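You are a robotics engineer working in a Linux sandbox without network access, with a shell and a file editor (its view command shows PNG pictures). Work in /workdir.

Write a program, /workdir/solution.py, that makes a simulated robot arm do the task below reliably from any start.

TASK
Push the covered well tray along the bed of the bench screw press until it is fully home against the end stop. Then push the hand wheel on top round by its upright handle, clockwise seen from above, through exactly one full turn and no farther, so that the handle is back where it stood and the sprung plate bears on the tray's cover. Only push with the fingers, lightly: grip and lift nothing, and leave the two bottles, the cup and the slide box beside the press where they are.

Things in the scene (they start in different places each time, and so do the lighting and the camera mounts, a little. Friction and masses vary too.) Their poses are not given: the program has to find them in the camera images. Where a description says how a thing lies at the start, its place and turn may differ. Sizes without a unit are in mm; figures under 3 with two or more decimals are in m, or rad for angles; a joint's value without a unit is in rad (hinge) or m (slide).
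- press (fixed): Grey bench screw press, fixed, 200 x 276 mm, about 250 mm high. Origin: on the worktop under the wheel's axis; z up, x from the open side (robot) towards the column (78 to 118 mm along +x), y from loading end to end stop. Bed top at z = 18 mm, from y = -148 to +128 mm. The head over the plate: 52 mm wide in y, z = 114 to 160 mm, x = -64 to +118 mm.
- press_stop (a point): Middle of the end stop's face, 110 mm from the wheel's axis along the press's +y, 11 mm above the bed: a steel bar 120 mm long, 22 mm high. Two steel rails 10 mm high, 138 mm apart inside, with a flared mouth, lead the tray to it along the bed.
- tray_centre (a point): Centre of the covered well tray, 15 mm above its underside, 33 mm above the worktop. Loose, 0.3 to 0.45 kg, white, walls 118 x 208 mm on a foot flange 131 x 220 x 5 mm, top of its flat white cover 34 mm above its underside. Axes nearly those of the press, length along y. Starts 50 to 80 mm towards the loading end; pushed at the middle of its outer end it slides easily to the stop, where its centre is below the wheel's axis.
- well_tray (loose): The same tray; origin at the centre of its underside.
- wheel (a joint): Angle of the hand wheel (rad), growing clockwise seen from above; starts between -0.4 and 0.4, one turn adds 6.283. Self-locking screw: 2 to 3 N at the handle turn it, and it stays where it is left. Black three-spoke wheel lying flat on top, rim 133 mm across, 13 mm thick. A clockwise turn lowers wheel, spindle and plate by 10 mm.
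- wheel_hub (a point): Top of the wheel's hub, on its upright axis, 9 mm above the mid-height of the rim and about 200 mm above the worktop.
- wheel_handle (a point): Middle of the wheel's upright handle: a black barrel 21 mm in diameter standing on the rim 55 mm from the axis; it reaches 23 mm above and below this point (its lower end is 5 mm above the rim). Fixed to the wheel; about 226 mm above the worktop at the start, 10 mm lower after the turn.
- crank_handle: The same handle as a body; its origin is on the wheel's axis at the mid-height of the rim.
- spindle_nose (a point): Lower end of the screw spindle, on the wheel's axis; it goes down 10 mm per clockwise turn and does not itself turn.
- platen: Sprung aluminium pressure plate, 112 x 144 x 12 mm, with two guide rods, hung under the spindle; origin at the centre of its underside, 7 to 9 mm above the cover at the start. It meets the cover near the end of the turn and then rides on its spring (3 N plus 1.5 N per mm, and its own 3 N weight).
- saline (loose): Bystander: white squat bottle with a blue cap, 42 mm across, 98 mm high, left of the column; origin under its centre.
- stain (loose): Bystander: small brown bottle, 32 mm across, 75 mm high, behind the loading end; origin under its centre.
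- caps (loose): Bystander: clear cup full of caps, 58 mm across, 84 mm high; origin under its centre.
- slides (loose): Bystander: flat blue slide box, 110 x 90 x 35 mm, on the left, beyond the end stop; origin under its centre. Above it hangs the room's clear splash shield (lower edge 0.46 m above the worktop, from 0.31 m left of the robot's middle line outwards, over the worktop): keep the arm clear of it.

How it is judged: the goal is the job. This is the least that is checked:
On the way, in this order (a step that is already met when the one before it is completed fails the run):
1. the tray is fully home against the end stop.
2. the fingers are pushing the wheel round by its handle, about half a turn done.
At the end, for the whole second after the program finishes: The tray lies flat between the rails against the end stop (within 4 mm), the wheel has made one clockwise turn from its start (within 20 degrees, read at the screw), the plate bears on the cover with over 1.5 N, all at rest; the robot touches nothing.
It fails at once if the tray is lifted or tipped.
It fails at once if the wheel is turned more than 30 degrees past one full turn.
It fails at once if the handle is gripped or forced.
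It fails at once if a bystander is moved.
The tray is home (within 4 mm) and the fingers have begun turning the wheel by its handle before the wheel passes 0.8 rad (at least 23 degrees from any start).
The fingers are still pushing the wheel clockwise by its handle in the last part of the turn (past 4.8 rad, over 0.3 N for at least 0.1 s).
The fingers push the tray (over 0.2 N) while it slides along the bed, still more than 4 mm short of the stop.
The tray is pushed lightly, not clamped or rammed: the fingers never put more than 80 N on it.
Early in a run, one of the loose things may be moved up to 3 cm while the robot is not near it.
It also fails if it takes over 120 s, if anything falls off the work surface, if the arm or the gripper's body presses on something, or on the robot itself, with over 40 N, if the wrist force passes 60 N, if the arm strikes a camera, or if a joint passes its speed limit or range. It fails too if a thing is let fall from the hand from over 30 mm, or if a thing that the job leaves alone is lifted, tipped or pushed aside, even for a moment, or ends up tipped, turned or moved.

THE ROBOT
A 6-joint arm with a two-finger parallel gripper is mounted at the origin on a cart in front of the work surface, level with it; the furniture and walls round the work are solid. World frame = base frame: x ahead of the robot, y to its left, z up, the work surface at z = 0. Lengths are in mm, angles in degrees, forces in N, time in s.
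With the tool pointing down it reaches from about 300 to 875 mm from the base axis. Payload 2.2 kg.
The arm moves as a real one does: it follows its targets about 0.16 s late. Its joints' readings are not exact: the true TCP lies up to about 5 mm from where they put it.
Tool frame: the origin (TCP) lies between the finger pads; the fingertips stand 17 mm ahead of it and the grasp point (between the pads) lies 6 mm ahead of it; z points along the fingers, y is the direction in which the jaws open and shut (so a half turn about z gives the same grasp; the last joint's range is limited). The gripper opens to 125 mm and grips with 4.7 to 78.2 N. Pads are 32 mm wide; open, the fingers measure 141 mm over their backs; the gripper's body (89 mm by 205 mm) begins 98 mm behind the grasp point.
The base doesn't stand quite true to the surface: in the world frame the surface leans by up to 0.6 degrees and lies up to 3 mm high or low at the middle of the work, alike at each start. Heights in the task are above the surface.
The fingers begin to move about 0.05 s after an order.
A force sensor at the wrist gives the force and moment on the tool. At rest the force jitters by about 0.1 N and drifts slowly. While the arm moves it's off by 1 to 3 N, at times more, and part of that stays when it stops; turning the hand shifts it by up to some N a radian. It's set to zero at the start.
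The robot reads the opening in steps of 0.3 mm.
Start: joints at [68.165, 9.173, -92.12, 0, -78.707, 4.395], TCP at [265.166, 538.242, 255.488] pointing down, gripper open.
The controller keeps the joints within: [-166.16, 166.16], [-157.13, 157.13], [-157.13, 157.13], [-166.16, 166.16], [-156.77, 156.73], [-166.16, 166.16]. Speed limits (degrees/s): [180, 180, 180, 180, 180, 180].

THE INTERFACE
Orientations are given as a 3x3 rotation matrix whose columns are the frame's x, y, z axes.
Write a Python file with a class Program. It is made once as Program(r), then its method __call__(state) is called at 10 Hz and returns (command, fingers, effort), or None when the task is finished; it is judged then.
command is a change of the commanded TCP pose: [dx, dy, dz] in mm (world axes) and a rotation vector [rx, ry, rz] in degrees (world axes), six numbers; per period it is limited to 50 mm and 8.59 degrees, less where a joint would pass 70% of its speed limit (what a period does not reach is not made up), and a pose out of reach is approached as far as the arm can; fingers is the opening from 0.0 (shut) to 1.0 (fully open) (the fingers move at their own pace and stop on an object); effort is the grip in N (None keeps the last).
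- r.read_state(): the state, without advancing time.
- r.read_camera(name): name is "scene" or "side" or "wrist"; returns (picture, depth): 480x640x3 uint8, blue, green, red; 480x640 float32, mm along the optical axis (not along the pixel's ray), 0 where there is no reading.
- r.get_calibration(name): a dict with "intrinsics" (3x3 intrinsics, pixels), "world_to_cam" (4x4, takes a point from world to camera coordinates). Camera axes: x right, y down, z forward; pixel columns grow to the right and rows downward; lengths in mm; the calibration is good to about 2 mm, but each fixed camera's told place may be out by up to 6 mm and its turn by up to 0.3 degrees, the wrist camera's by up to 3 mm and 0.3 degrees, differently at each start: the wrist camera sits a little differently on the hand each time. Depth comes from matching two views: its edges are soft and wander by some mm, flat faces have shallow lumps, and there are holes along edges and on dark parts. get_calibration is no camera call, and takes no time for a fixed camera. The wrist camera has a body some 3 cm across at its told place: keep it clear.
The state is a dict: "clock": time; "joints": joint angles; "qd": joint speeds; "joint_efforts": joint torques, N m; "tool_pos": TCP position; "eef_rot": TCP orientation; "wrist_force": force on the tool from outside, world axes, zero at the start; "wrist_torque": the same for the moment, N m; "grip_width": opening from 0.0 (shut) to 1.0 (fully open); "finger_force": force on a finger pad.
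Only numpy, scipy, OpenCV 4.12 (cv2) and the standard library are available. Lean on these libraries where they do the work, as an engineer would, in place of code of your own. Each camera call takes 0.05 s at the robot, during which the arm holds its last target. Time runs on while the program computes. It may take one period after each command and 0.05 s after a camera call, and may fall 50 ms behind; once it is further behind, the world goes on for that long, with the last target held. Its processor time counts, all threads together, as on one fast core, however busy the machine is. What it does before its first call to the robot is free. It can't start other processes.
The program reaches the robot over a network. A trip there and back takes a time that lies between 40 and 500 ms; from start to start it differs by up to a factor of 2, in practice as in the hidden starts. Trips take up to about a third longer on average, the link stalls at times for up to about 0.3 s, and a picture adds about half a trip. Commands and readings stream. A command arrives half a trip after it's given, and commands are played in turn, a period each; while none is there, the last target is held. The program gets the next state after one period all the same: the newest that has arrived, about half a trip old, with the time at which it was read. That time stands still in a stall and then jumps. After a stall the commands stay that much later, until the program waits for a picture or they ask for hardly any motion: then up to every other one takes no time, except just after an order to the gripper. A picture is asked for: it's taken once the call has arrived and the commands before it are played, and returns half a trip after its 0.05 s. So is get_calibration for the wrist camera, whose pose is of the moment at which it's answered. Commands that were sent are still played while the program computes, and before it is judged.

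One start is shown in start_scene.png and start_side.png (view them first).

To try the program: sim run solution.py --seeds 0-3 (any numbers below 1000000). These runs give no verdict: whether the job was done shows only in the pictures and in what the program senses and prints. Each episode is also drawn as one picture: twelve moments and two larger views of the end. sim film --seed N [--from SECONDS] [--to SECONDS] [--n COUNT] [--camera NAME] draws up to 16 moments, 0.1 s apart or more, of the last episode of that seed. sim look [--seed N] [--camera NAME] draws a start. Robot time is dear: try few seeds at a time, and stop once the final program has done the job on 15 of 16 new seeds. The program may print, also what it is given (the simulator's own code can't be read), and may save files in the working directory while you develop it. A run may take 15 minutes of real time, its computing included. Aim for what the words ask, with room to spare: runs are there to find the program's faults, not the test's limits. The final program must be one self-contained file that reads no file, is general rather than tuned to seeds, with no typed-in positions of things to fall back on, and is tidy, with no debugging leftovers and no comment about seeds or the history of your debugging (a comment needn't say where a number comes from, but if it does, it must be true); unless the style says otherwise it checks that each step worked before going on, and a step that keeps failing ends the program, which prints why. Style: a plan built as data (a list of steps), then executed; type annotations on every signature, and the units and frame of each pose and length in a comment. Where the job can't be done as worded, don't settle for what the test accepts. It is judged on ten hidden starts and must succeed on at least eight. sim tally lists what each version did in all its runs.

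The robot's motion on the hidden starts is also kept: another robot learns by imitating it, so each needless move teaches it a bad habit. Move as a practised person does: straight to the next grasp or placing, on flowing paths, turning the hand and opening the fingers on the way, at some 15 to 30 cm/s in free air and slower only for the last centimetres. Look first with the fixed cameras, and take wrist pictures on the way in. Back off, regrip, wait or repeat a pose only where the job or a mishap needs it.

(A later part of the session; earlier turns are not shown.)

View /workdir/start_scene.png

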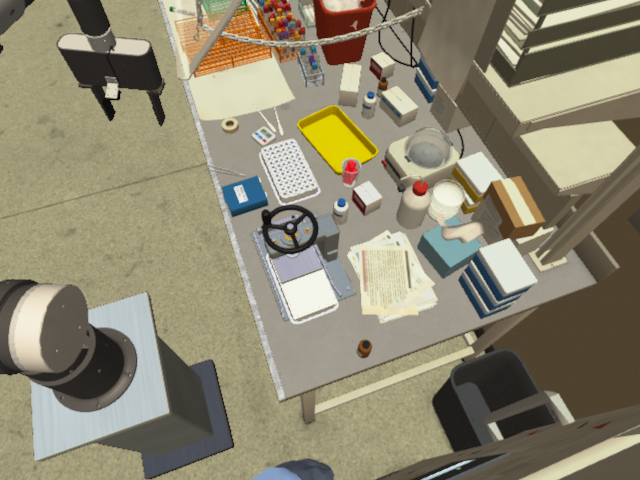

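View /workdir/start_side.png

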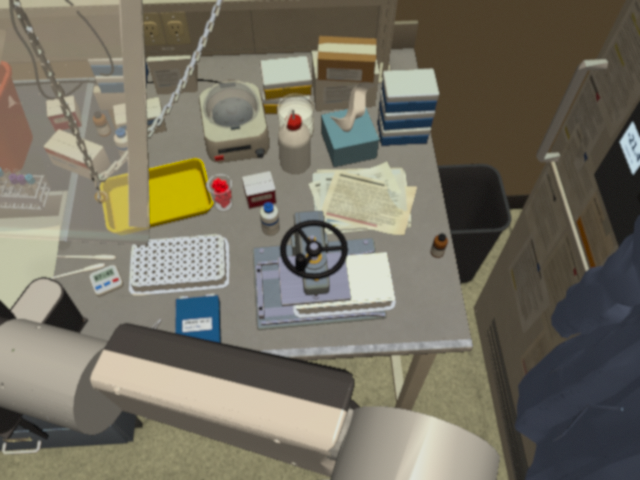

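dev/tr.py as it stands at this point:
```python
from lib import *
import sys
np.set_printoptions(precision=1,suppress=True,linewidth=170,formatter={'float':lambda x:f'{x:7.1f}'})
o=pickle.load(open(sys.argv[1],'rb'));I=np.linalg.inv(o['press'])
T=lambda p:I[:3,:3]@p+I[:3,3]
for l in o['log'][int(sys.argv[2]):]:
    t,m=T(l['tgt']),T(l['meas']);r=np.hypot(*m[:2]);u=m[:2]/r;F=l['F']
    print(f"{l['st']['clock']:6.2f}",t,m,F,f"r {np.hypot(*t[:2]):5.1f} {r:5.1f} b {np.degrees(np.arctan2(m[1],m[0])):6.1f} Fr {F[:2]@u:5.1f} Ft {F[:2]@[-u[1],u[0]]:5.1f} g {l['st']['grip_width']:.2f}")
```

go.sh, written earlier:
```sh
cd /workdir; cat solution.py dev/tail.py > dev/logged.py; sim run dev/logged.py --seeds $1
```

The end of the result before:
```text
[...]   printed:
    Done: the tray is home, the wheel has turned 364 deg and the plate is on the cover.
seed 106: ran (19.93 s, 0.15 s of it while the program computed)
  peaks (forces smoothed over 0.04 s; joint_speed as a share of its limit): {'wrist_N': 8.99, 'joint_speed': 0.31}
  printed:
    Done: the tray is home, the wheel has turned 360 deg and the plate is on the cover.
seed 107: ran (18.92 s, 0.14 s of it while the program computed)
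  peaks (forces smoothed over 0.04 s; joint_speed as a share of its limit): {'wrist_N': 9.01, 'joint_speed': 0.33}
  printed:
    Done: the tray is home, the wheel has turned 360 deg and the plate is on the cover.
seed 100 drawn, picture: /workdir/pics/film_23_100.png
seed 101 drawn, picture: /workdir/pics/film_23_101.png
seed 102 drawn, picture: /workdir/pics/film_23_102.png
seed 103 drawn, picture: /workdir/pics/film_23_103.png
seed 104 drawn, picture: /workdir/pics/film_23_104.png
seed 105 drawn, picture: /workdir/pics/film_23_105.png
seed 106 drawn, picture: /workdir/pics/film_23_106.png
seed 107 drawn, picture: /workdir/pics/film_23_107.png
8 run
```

```bash
cd /workdir; sim run solution.py --seeds 108-115 | grep -v drawn; sim film --seed 105 --from 5 --to 17 --n 16 --camera wrist; python3 - <<'E'
import cv2,glob,numpy as np
ims=[]
for s in range(100,116):
    im=cv2.imread(sorted(glob.glob(f'pics/film_*_{s}.png'))[0]);c=im[760:1010,230:480].copy()
    c=cv2.resize(c,None,fx=1.7,fy=1.7,interpolation=cv2.INTER_CUBIC);cv2.putText(c,str(s),(5,22),0,.8,(0,0,255),2);ims.append(c)
cv2.imwrite('pics/ends.png',np.vstack([np.hstack(ims[i:i+4]) for i in range(0,16,4)]))
E
```

View /workdir/pics/ends.png

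```text
seed 108: ran (19.54 s, 0.14 s of it while the program computed)
  peaks (forces smoothed over 0.04 s; joint_speed as a share of its limit): {'wrist_N': 8.24, 'joint_speed': 0.31}
  printed:
    Done: the tray is home, the wheel has turned 358 deg and the plate is on the cover.
seed 109: ran (18.76 s, 0.13 s of it while the program computed)
  peaks (forces smoothed over 0.04 s; joint_speed as a share of its limit): {'wrist_N': 9.12, 'joint_speed': 0.31}
  printed:
    Done: the tray is home, the wheel has turned 365 deg and the plate is on the cover.
seed 110: ran (19.37 s, 0.18 s of it while the program computed)
  peaks (forces smoothed over 0.04 s; joint_speed as a share of its limit): {'wrist_N': 9.31, 'joint_speed': 0.32}
  printed:
    Done: the tray is home, the wheel has turned 358 deg and the plate is on the cover.
seed 111: ran (18.79 s, 0.12 s of it while the program computed)
  peaks (forces smoothed over 0.04 s; joint_speed as a share of its limit): {'wrist_N': 8.41, 'joint_speed': 0.33}
  printed:
    Done: the tray is home, the wheel has turned 359 deg and the plate is on the cover.
seed 112: ran (18.36 s, 0.15 s of it while the program computed)
  peaks (forces smoothed over 0.04 s; joint_speed as a share of its limit): {'wrist_N': 8.43, 'joint_speed': 0.3}
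  printed:
    Done: the tray is home, the wheel has turned 362 deg and the plate is on the cover.
seed 113: ran (18.49 s, 0.17 s of it while the program computed)
  peaks (forces smoothed over 0.04 s; joint_speed as a share of its limit): {'wrist_N': 8.05, 'joint_speed': 0.32}
  printed:
    Done: the tray is home, the wheel has turned 362 deg and the plate is on the cover.
seed 114: ran (19.75 s, 0.14 s of it while the program computed)
  peaks (forces smoothed over 0.04 s; joint_speed as a share of its limit): {'wrist_N': 9.86, 'joint_speed': 0.32}
  printed:
    Done: the tray is home, the wheel has turned 361 deg and the plate is on the cover.
seed 115: ran (19.05 s, 0.13 s of it while the program computed)
  peaks (forces smoothed over 0.04 s; joint_speed as a share of its limit): {'wrist_N': 15.04, 'joint_speed': 0.32}
  printed:
    Done: the tray is home, the wheel has turned 362 deg and the plate is on the cover.
8 run
picture: /workdir/pics/part_0_105.png
```

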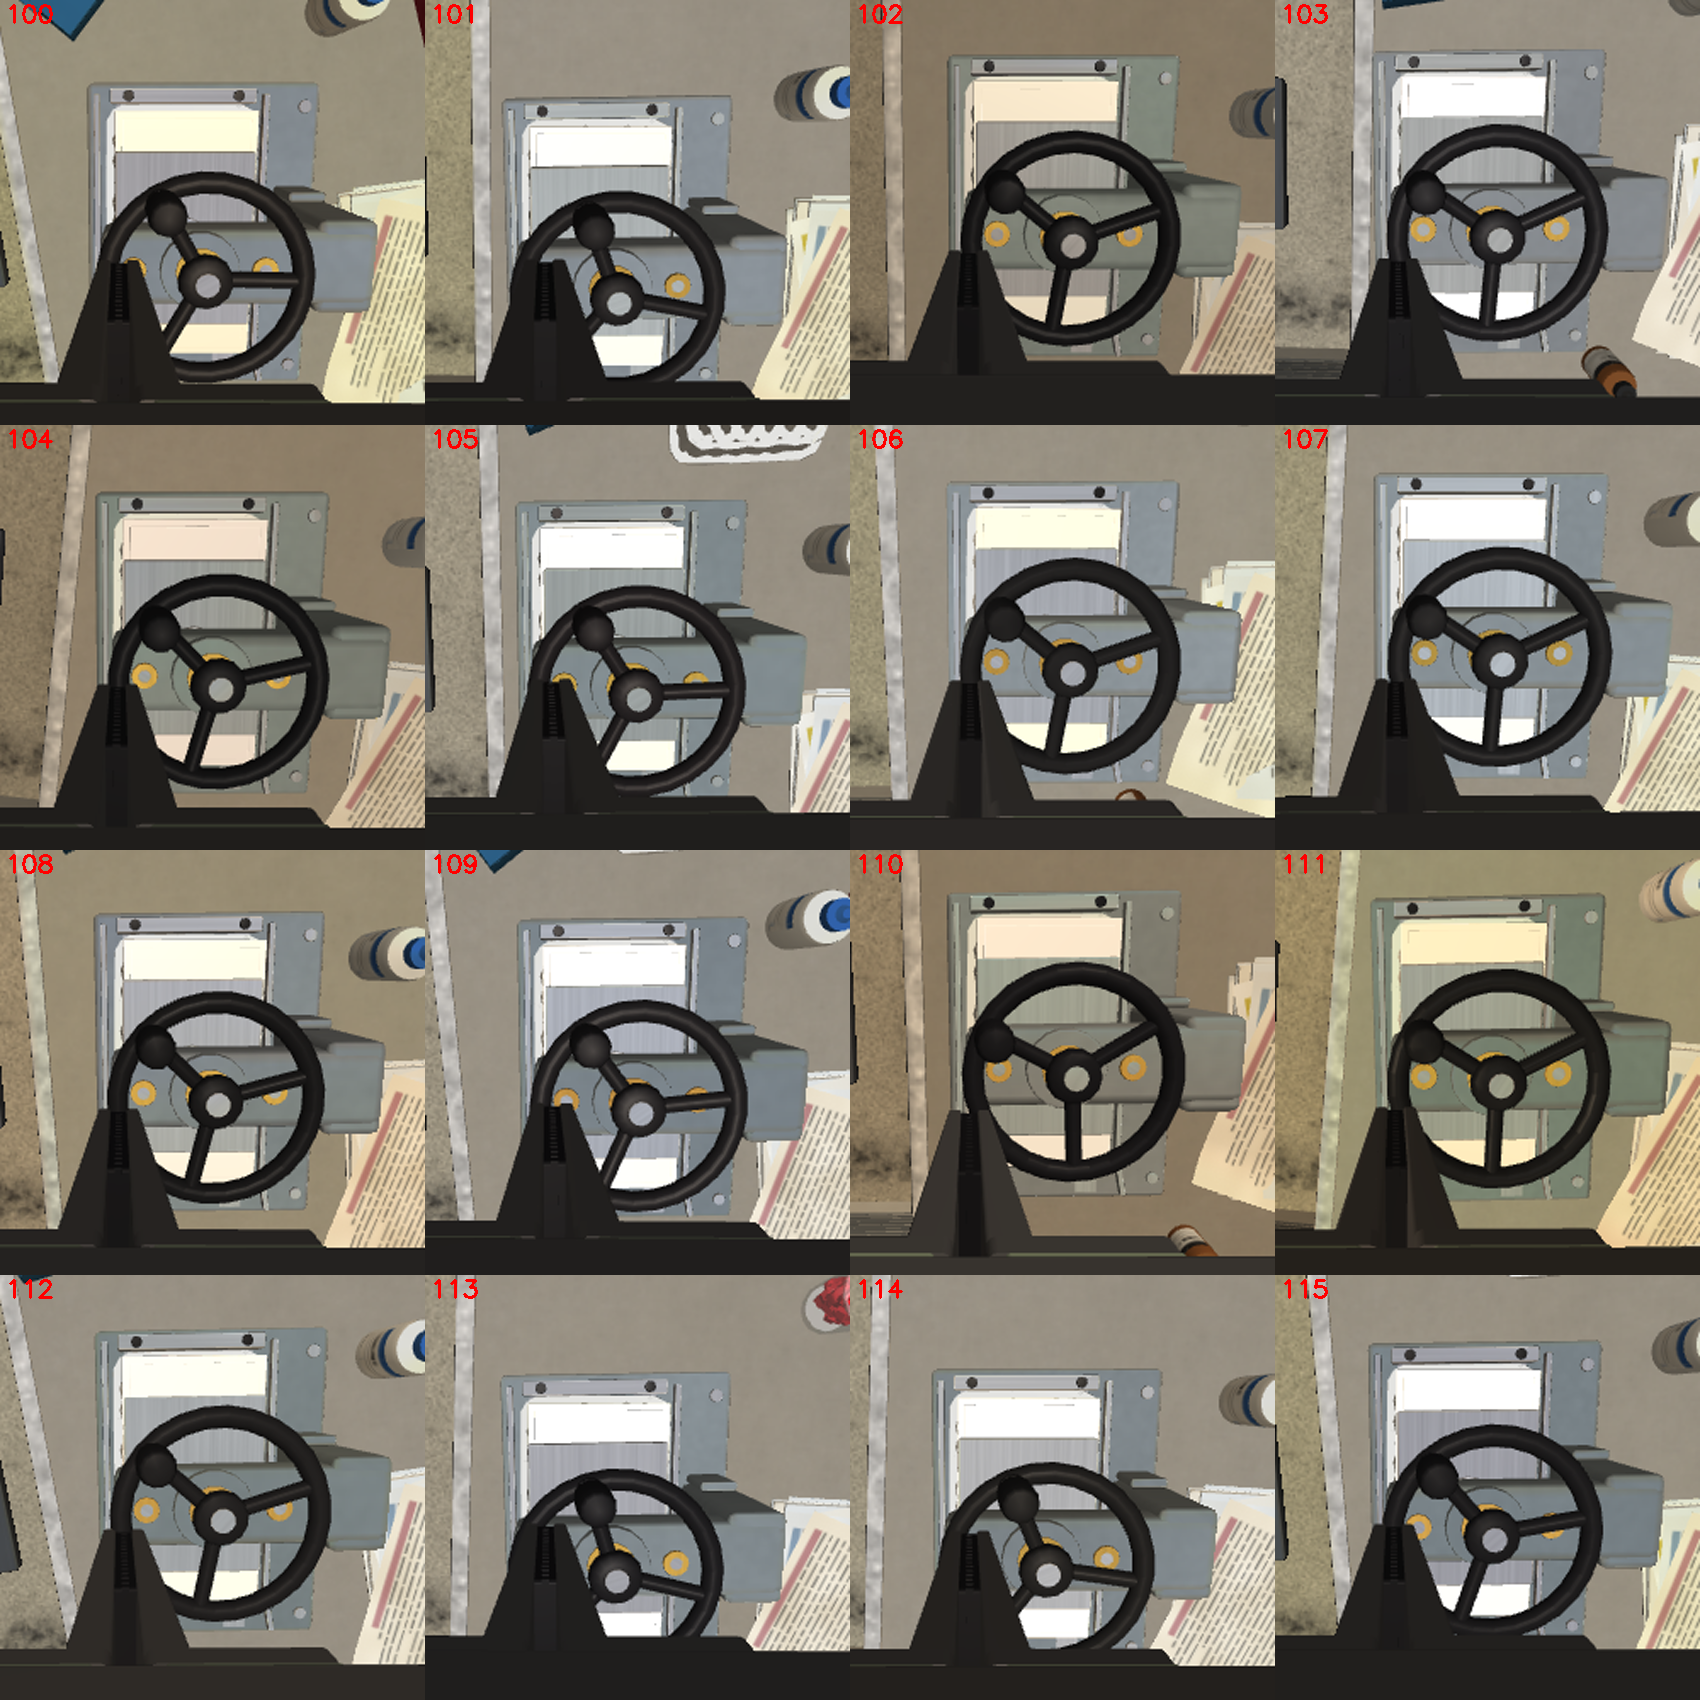

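```bash
cd /workdir; python3 - <<'E'
import cv2,glob,numpy as np
ims=[]
for s in range(100,116):
    im=cv2.imread(sorted(glob.glob(f'pics/film_*_{s}.png'))[0]);a=im[0:225,0:300,1];b=im[450:675,900:1200,1]
    c=cv2.resize(np.dstack([a,a,b])[60:195,85:220],None,fx=3.2,fy=3.2,interpolation=cv2.INTER_CUBIC);cv2.putText(c,str(s),(5,420),0,.8,(0,0,255),2);ims.append(c)
cv2.imwrite('pics/ends.png',np.vstack([np.hstack(ims[i:i+4]) for i in range(0,16,4)]))
E
bash dev/go.sh 115; python3 dev/st.py 1; python3 dev/tr.py $(ls -t data/run_*|head -1) 70 | cut -c1-8,33-140
```

View /workdir/pics/ends.png

```text
seed 115: ran (20.19 s, 0.24 s of it while the program computed)
  peaks (forces smoothed over 0.04 s; joint_speed as a share of its limit): {'wrist_N': 17.17, 'joint_speed': 0.32}
  printed:
    Done: the tray is home, the wheel has turned 362 deg and the plate is on the cover.
    seating [1.2 0.1] drop 9.8 t 17.4
    /workdir/data/run_1799218345338558978.pkl [522.5 115.   -4.4] yaw -3.8 end -172.9 bearing 133.5 rim 191.7 turned 362.0
seed 115 drawn, picture: /workdir/pics/film_32_115.png
1 run
38558978 contact y -121.4 max y -120.4 cmd -112.9 slideF 10.1 seatF 17.4 wheelF 4.9 turned 362.0 b 134 end scene -170 wrist -173 dyaw -0.5 dpos [ -3. -10.] T 17.4
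  8.12 [ [    1.6  -120.8    33.9] [    1.9    -9.6    -1.0] r 114.9 120.8 b  -89.2 Fr   9.6 Ft   1.8 g 0.00
  8.22 [ [    1.8  -120.7    33.9] [    2.2   -10.3    -1.1] r 114.4 120.7 b  -89.1 Fr  10.3 Ft   2.1 g 0.00
  8.32 [ [    2.0  -120.6    34.0] [    2.6   -11.3    -1.3] r 113.9 120.7 b  -89.0 Fr  11.3 Ft   2.5 g 0.00
  8.42 [ [    2.2  -120.6    34.0] [    2.5   -12.2    -1.0] r 113.4 120.6 b  -88.9 Fr  12.2 Ft   2.3 g 0.00
  8.52 [ [    2.4  -120.5    34.0] [    2.6   -13.2    -1.1] r 112.9 120.5 b  -88.9 Fr  13.2 Ft   2.3 g 0.00
  8.62 [ [    2.5  -120.5    34.1] [    2.4   -14.0    -1.3] r 115.1 120.5 b  -88.8 Fr  14.0 Ft   2.1 g 0.00
  8.72 [ [    2.7  -120.4    34.2] [    2.7   -15.2    -1.1] r 121.5 120.5 b  -88.7 Fr  15.3 Ft   2.4 g 0.00
  8.82 [ [    2.8  -120.4    34.2] [    2.7   -16.3    -1.2] r 130.2 120.4 b  -88.7 Fr  16.3 Ft   2.3 g 0.00
  8.92 [ [    2.9  -120.4    34.2] [    2.8   -17.2    -0.9] r 130.5 120.4 b  -88.6 Fr  17.2 Ft   2.4 g 0.00
  9.02 [ [    2.9  -120.4    34.3] [    2.8   -17.1    -0.8] r 130.6 120.4 b  -88.6 Fr  17.2 Ft   2.4 g 0.00
  9.12 [ [    2.6  -120.5    34.5] [    2.9   -10.1    -1.7] r 130.9 120.6 b  -88.8 Fr  10.2 Ft   2.7 g 0.00
  9.22 [ [   -0.8  -121.8    35.9] [   -1.3     0.6    -1.0] r 131.6 121.8 b  -90.4 Fr  -0.6 Ft  -1.3 g 0.00
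  9.32 [ [   -1.8  -127.4    43.4] [   -0.9    -0.9    -1.7] r 132.5 127.4 b  -90.8 Fr   0.9 Ft  -0.8 g 0.00
  9.42 [ [   -3.2  -130.1    59.6] [    0.7     0.9    -1.1] r 133.5 130.1 b  -91.4 Fr  -0.9 Ft   0.7 g 0.00
  9.52 [ [   -6.3  -130.6    80.3] [    0.7     0.7    -0.9] r 130.9 130.7 b  -92.8 Fr  -0.7 Ft   0.7 g 0.00
  9.62 [ [  -11.7  -130.5   104.2] [   -0.6     0.9    -0.2] r 123.0 131.0 b  -95.1 Fr  -0.9 Ft  -0.6 g 0.00
  9.72 [ [  -17.0  -130.2   131.1] [    0.9     1.6     0.4] r 111.9 131.3 b  -97.4 Fr  -1.7 Ft   0.7 g 0.00
  9.82 [ [  -22.3  -130.0   158.1] [   -1.5     1.3    -0.6] r 100.0 131.9 b  -99.7 Fr  -1.0 Ft  -1.7 g 0.00
  9.92 [ [  -27.4  -129.0   182.4] [    1.4     0.3     1.5] r  88.8 131.9 b -102.0 Fr  -0.6 Ft   1.3 g 0.00
 10.02 [ [  -32.2  -124.6   201.5] [    0.6    -0.2     1.8] r  78.8 128.7 b -104.5 Fr   0.0 Ft   0.7 g 0.00
 10.12 [ [  -37.0  -115.3   213.7] [   -0.2    -0.0     1.3] r  70.6 121.0 b -107.8 Fr   0.1 Ft  -0.2 g 0.00
 10.22 [ [  -41.3  -102.5   219.4] [   -1.8     0.6     1.4] r  64.9 110.6 b -111.9 Fr   0.1 Ft  -1.9 g 0.00
 10.32 [ [  -43.9   -88.1   221.8] [    1.2     0.5    -0.9] r  62.3  98.5 b -116.5 Fr  -0.9 Ft   0.8 g 0.00
 10.42 [ [  -47.2   -73.6   221.3] [   -1.1     1.0     0.8] r  62.3  87.5 b -122.7 Fr  -0.3 Ft  -1.4 g 0.00
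 10.52 [ [  -51.2   -59.3   219.9] [   -0.9    -0.7     1.2] r  61.9  78.4 b -130.8 Fr   1.1 Ft  -0.2 g 0.00
 10.62 [ [  -54.0   -44.7   219.3] [   -1.0    -0.1     1.4] r  61.6  70.1 b -140.4 Fr   0.9 Ft  -0.5 g 0.00
 10.72 [ [  -56.9   -30.2   218.1] [   -0.8     0.3    -0.8] r  61.5  64.4 b -152.0 Fr   0.6 Ft  -0.7 g 0.00
 10.82 [ [  -59.8   -16.7   216.3] [   -0.3    -0.2    -0.6] r  61.4  62.1 b -164.4 Fr   0.3 Ft   0.1 g 0.00
 10.92 [ [  -62.7    -6.2   213.2] [   -1.0     0.2    -1.2] r  61.2  63.0 b -174.4 Fr   1.0 Ft  -0.3 g 0.00
 11.02 [ [  -62.3     2.7   212.2] [   -0.6     0.4    -0.9] r  61.1  62.4 b  177.5 Fr   0.6 Ft  -0.4 g 0.00
 11.12 [ [  -60.6    10.5   212.0] [    0.4     0.9     0.3] r  60.9  61.5 b  170.2 Fr  -0.3 Ft  -0.9 g 0.00
 11.22 [ [  -59.3    15.5   211.8] [   -0.7     0.1     0.2] r  61.0  61.3 b  165.4 Fr   0.7 Ft   0.1 g 0.00
 11.32 [ [  -58.1    19.0   211.8] [   -1.5    -1.6     0.3] r  61.4  61.1 b  161.9 Fr   1.0 Ft   2.0 g 0.00
 11.42 [ [  -56.8    22.3   211.5] [   -1.9    -1.9     1.3] r  62.4  61.0 b  158.5 Fr   1.0 Ft   2.5 g 0.00
 11.52 [ [  -54.9    26.3   211.4] [   -1.7    -1.0    -0.8] r  63.7  60.8 b  154.4 Fr   1.0 Ft   1.7 g 0.00
 11.62 [ [  -51.5    31.4   211.5] [   -1.5    -1.9    -0.3] r  65.6  60.3 b  148.6 Fr   0.3 Ft   2.4 g 0.00
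 11.72 [ [  -46.4    38.1   211.4] [   -1.4    -1.7     0.6] r  67.9  60.1 b  140.6 Fr   0.0 Ft   2.3 g 0.00
 11.82 [ [  -40.6    45.0   211.2] [   -0.9    -1.3    -0.6] r  70.2  60.6 b  132.0 Fr  -0.3 Ft   1.5 g 0.00
 11.92 [ [  -34.2    51.3   210.8] [   -1.0    -1.5     0.2] r  71.2  61.7 b  123.7 Fr  -0.7 Ft   1.7 g 0.00
 12.02 [ [  -27.3    56.9   210.5] [   -2.0    -2.0     0.9] r  71.2  63.1 b  115.6 Fr  -1.0 Ft   2.7 g 0.00
 12.12 [ [  -19.9    61.8   210.3] [   -1.3    -2.4    -0.1] r  70.7  64.9 b  107.8 Fr  -1.9 Ft   2.0 g 0.00
 12.22 [ [  -12.0    66.0   210.1] [   -1.9    -1.8     0.5] r  69.7  67.1 b  100.3 Fr  -1.4 Ft   2.2 g 0.00
 12.32 [ [   -3.9    70.6   209.9] [   -2.9    -0.8     1.8] r  68.5  70.7 b   93.2 Fr  -0.6 Ft   2.9 g 0.00
 12.42 [ [    5.3    72.3   209.8] [   -2.0     1.7     0.8] r  67.4  72.5 b   85.8 Fr   1.5 Ft   2.1 g 0.00
 12.52 [ [   14.7    71.3   209.6] [   -2.3     2.6     0.8] r  66.3  72.8 b   78.4 Fr   2.0 Ft   2.8 g 0.00
 12.62 [ [   23.1    68.0   209.4] [   -2.2     1.4    -0.1] r  65.2  71.8 b   71.2 Fr   0.6 Ft   2.5 g 0.00
 12.72 [ [   30.8    63.1   209.2] [   -3.2     1.4    -0.6] r  64.1  70.3 b   64.0 Fr  -0.1 Ft   3.5 g 0.00
 12.82 [ [   37.9    57.1   209.0] [   -1.2     1.3    -0.8] r  63.2  68.6 b   56.4 Fr   0.5 Ft   1.7 g 0.00
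 12.92 [ [   44.3    50.6   208.8] [   -0.8     1.0    -0.2] r  62.6  67.2 b   48.8 Fr   0.2 Ft   1.3 g 0.00
 13.02 [ [   49.8    43.4   208.7] [   -1.2     1.6     0.3] r  62.1  66.1 b   41.1 Fr   0.2 Ft   2.0 g 0.00
 13.12 [ [   54.1    35.6   208.5] [   -1.5     1.9    -0.1] r  61.8  64.8 b   33.4 Fr  -0.2 Ft   2.4 g 0.00
 13.22 [ [   57.1    27.3   208.1] [   -2.6     2.3     2.0] r  61.5  63.3 b   25.5 Fr  -1.4 Ft   3.2 g 0.00
 13.32 [ [   59.7    18.7   208.0] [   -1.8     1.8    -0.0] r  61.2  62.6 b   17.4 Fr  -1.2 Ft   2.2 g 0.00
 13.42 [ [   61.8    10.2   208.0] [   -2.8     4.0     0.7] r  60.9  62.7 b    9.4 Fr  -2.1 Ft   4.4 g 0.00
 13.52 [ [   62.7     1.2   207.9] [   -1.0     2.6     1.4] r  61.0  62.7 b    1.1 Fr  -1.0 Ft   2.6 g 0.00
 13.62 [ [   62.2    -8.0   207.8] [   -0.2     3.1     0.1] r  61.5  62.7 b   -7.3 Fr  -0.6 Ft   3.1 g 0.00
 13.72 [ [   60.1   -16.9   207.6] [    0.3     2.6    -0.1] r  62.5  62.5 b  -15.7 Fr  -0.4 Ft   2.6 g 0.00
 13.82 [ [   56.9   -25.4   207.4] [    2.6     2.0    -0.5] r  63.9  62.3 b  -24.0 Fr   1.6 Ft   2.8 g 0.00
 13.92 [ [   52.1   -33.3   207.2] [    1.3     1.7     0.3] r  65.8  61.8 b  -32.6 Fr   0.2 Ft   2.1 g 0.00
 14.02 [ [   46.6   -40.5   206.9] [    1.1     1.0     0.8] r  68.3  61.7 b  -41.0 Fr   0.1 Ft   1.4 g 0.00
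 14.12 [ [   40.5   -47.1   206.7] [    2.3     1.0     1.4] r  70.4  62.1 b  -49.3 Fr   0.8 Ft   2.4 g 0.00
 14.22 [ [   33.9   -53.1   206.5] [    1.6     2.0    -0.5] r  71.2  63.1 b  -57.4 Fr  -0.8 Ft   2.4 g 0.00
 14.32 [ [   26.8   -58.6   206.3] [    1.3     1.5    -0.6] r  71.2  64.5 b  -65.4 Fr  -0.8 Ft   1.8 g 0.00
 14.42 [ [   19.4   -63.4   206.1] [    3.2     2.4    -0.5] r  70.6  66.3 b  -73.0 Fr  -1.4 Ft   3.8 g 0.00
 14.52 [ [   11.5   -67.4   205.9] [    2.7     3.7     1.0] r  69.6  68.4 b  -80.3 Fr  -3.2 Ft   3.3 g 0.00
 14.62 [ [    3.1   -70.1   205.7] [    1.4     1.7     0.7] r  68.4  70.2 b  -87.4 Fr  -1.7 Ft   1.4 g 0.00
 14.72 [ [   -5.7   -72.2   205.4] [    1.8    -1.4     0.1] r  67.2  72.4 b  -94.5 Fr   1.2 Ft   1.9 g 0.00
 14.82 [ [  -14.5   -71.0   205.1] [    2.2     0.5     1.0] r  66.1  72.4 b -101.6 Fr  -1.0 Ft   2.1 g 0.00
 14.92 [ [  -22.9   -67.8   204.9] [    2.6    -0.8     0.4] r  65.0  71.5 b -108.7 Fr  -0.1 Ft   2.7 g 0.00
 15.02 [ [  -30.5   -62.8   204.6] [    1.9    -0.8     0.7] r  64.0  69.8 b -115.9 Fr  -0.1 Ft   2.1 g 0.00
 15.12 [ [  -38.1   -57.1   204.3] [    0.9    -2.2    -0.3] r  63.2  68.6 b -123.7 Fr   1.3 Ft   2.0 g 0.00
 15.22 [ [  -44.5   -50.5   204.0] [    1.8    -1.2     0.7] r  62.5  67.3 b -131.4 Fr  -0.3 Ft   2.1 g 0.00
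 15.32 [ [  -49.9   -43.2   203.8] [    0.8    -1.3     0.8] r  62.1  66.0 b -139.1 Fr   0.3 Ft   1.5 g 0.00
 15.42 [ [  -54.6   -35.4   203.5] [    1.4    -2.2     0.3] r  61.7  65.0 b -147.0 Fr  -0.0 Ft   2.6 g 0.00
 15.52 [ [  -57.4   -27.2   203.3] [    1.9    -2.3    -0.9] r  61.5  63.5 b -154.7 Fr  -0.7 Ft   2.9 g 0.00
 15.62 [ [  -60.1   -18.7   203.2] [    1.7    -1.3    -0.5] r  61.4  62.9 b -162.7 Fr  -1.2 Ft   1.7 g 0.00
 15.72 [ [  -62.6   -10.3   202.5] [    1.4    -3.2     0.7] r  61.3  63.5 b -170.6 Fr  -0.8 Ft   3.4 g 0.00
 15.82 [ [  -63.8    -1.4   201.5] [    0.5    -2.6    -0.0] r  61.3  63.8 b -178.8 Fr  -0.5 Ft   2.6 g 0.00
 15.92 [ [  -62.7     7.3   201.2] [   -0.4    -2.1     0.8] r  61.3  63.2 b  173.4 Fr   0.1 Ft   2.2 g 0.00
 16.02 [ [  -61.1    13.7   201.2] [   -1.2    -1.2    -0.3] r  61.3  62.6 b  167.4 Fr   0.9 Ft   1.5 g 0.00
 16.12 [ [  -59.6    18.0   201.3] [   -1.5    -1.9    -0.1] r  61.3  62.3 b  163.2 Fr   0.9 Ft   2.2 g 0.00
 16.22 [ [  -58.0    21.5   201.4] [   -1.7    -1.2    -0.2] r  61.7  61.9 b  159.7 Fr   1.2 Ft   1.7 g 0.00
 16.32 [ [  -57.2    23.1   201.5] [   -1.7    -0.4    -0.3] r  61.8  61.7 b  158.0 Fr   1.4 Ft   1.1 g 0.00
 16.42 [ [  -57.0    23.5   201.5] [   -1.6    -0.8    -0.3] r  61.8  61.6 b  157.6 Fr   1.2 Ft   1.4 g 0.00
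 16.52 [ [  -57.0    23.4   201.5] [   -1.7    -0.3    -0.5] r  61.8  61.6 b  157.7 Fr   1.4 Ft   0.9 g 0.00
 16.62 [ [  -56.8    23.0   203.6] [   -2.6     1.0    -1.3] r  61.8  61.3 b  158.0 Fr   2.8 Ft   0.1 g 0.00
 16.72 [ [  -57.8    18.9   209.8] [    0.5     0.4    -0.4] r  61.8  60.8 b  161.8 Fr  -0.4 Ft  -0.6 g 0.00
 16.82 [ [  -60.1    16.6   219.5] [    0.3    -0.7     0.1] r  61.8  62.3 b  164.6 Fr  -0.5 Ft   0.6 g 0.00
 16.92 [ [  -59.3    16.5   236.2] [   -0.5     0.2    -2.0] r  61.8  61.6 b  164.4 Fr   0.6 Ft  -0.0 g 0.00
 17.02 [ [  -58.6    16.7   255.3] [   -0.6    -0.5    -0.4] r  61.8  60.9 b  164.0 Fr   0.4 Ft   0.6 g 0.00
 17.12 [ [  -58.2    16.9   272.8] [   -0.4     1.3     0.3] r  61.8  60.5 b  163.8 Fr   0.8 Ft  -1.1 g 0.00
 17.22 [ [  -58.3    16.7   286.0] [   -0.3    -0.1     0.9] r  61.8  60.7 b  164.0 Fr   0.3 Ft   0.2 g 0.00
 17.32 [ [  -58.8    16.5   294.1] [   -0.4     0.3     2.0] r  61.8  61.1 b  164.4 Fr   0.5 Ft  -0.2 g 0.00
 17.42 [ [  -59.6    15.9   299.4] [    0.0     0.0     0.0] r  61.7  61.7 b  165.0 Fr   0.0 Ft   0.0 g 0.00
```

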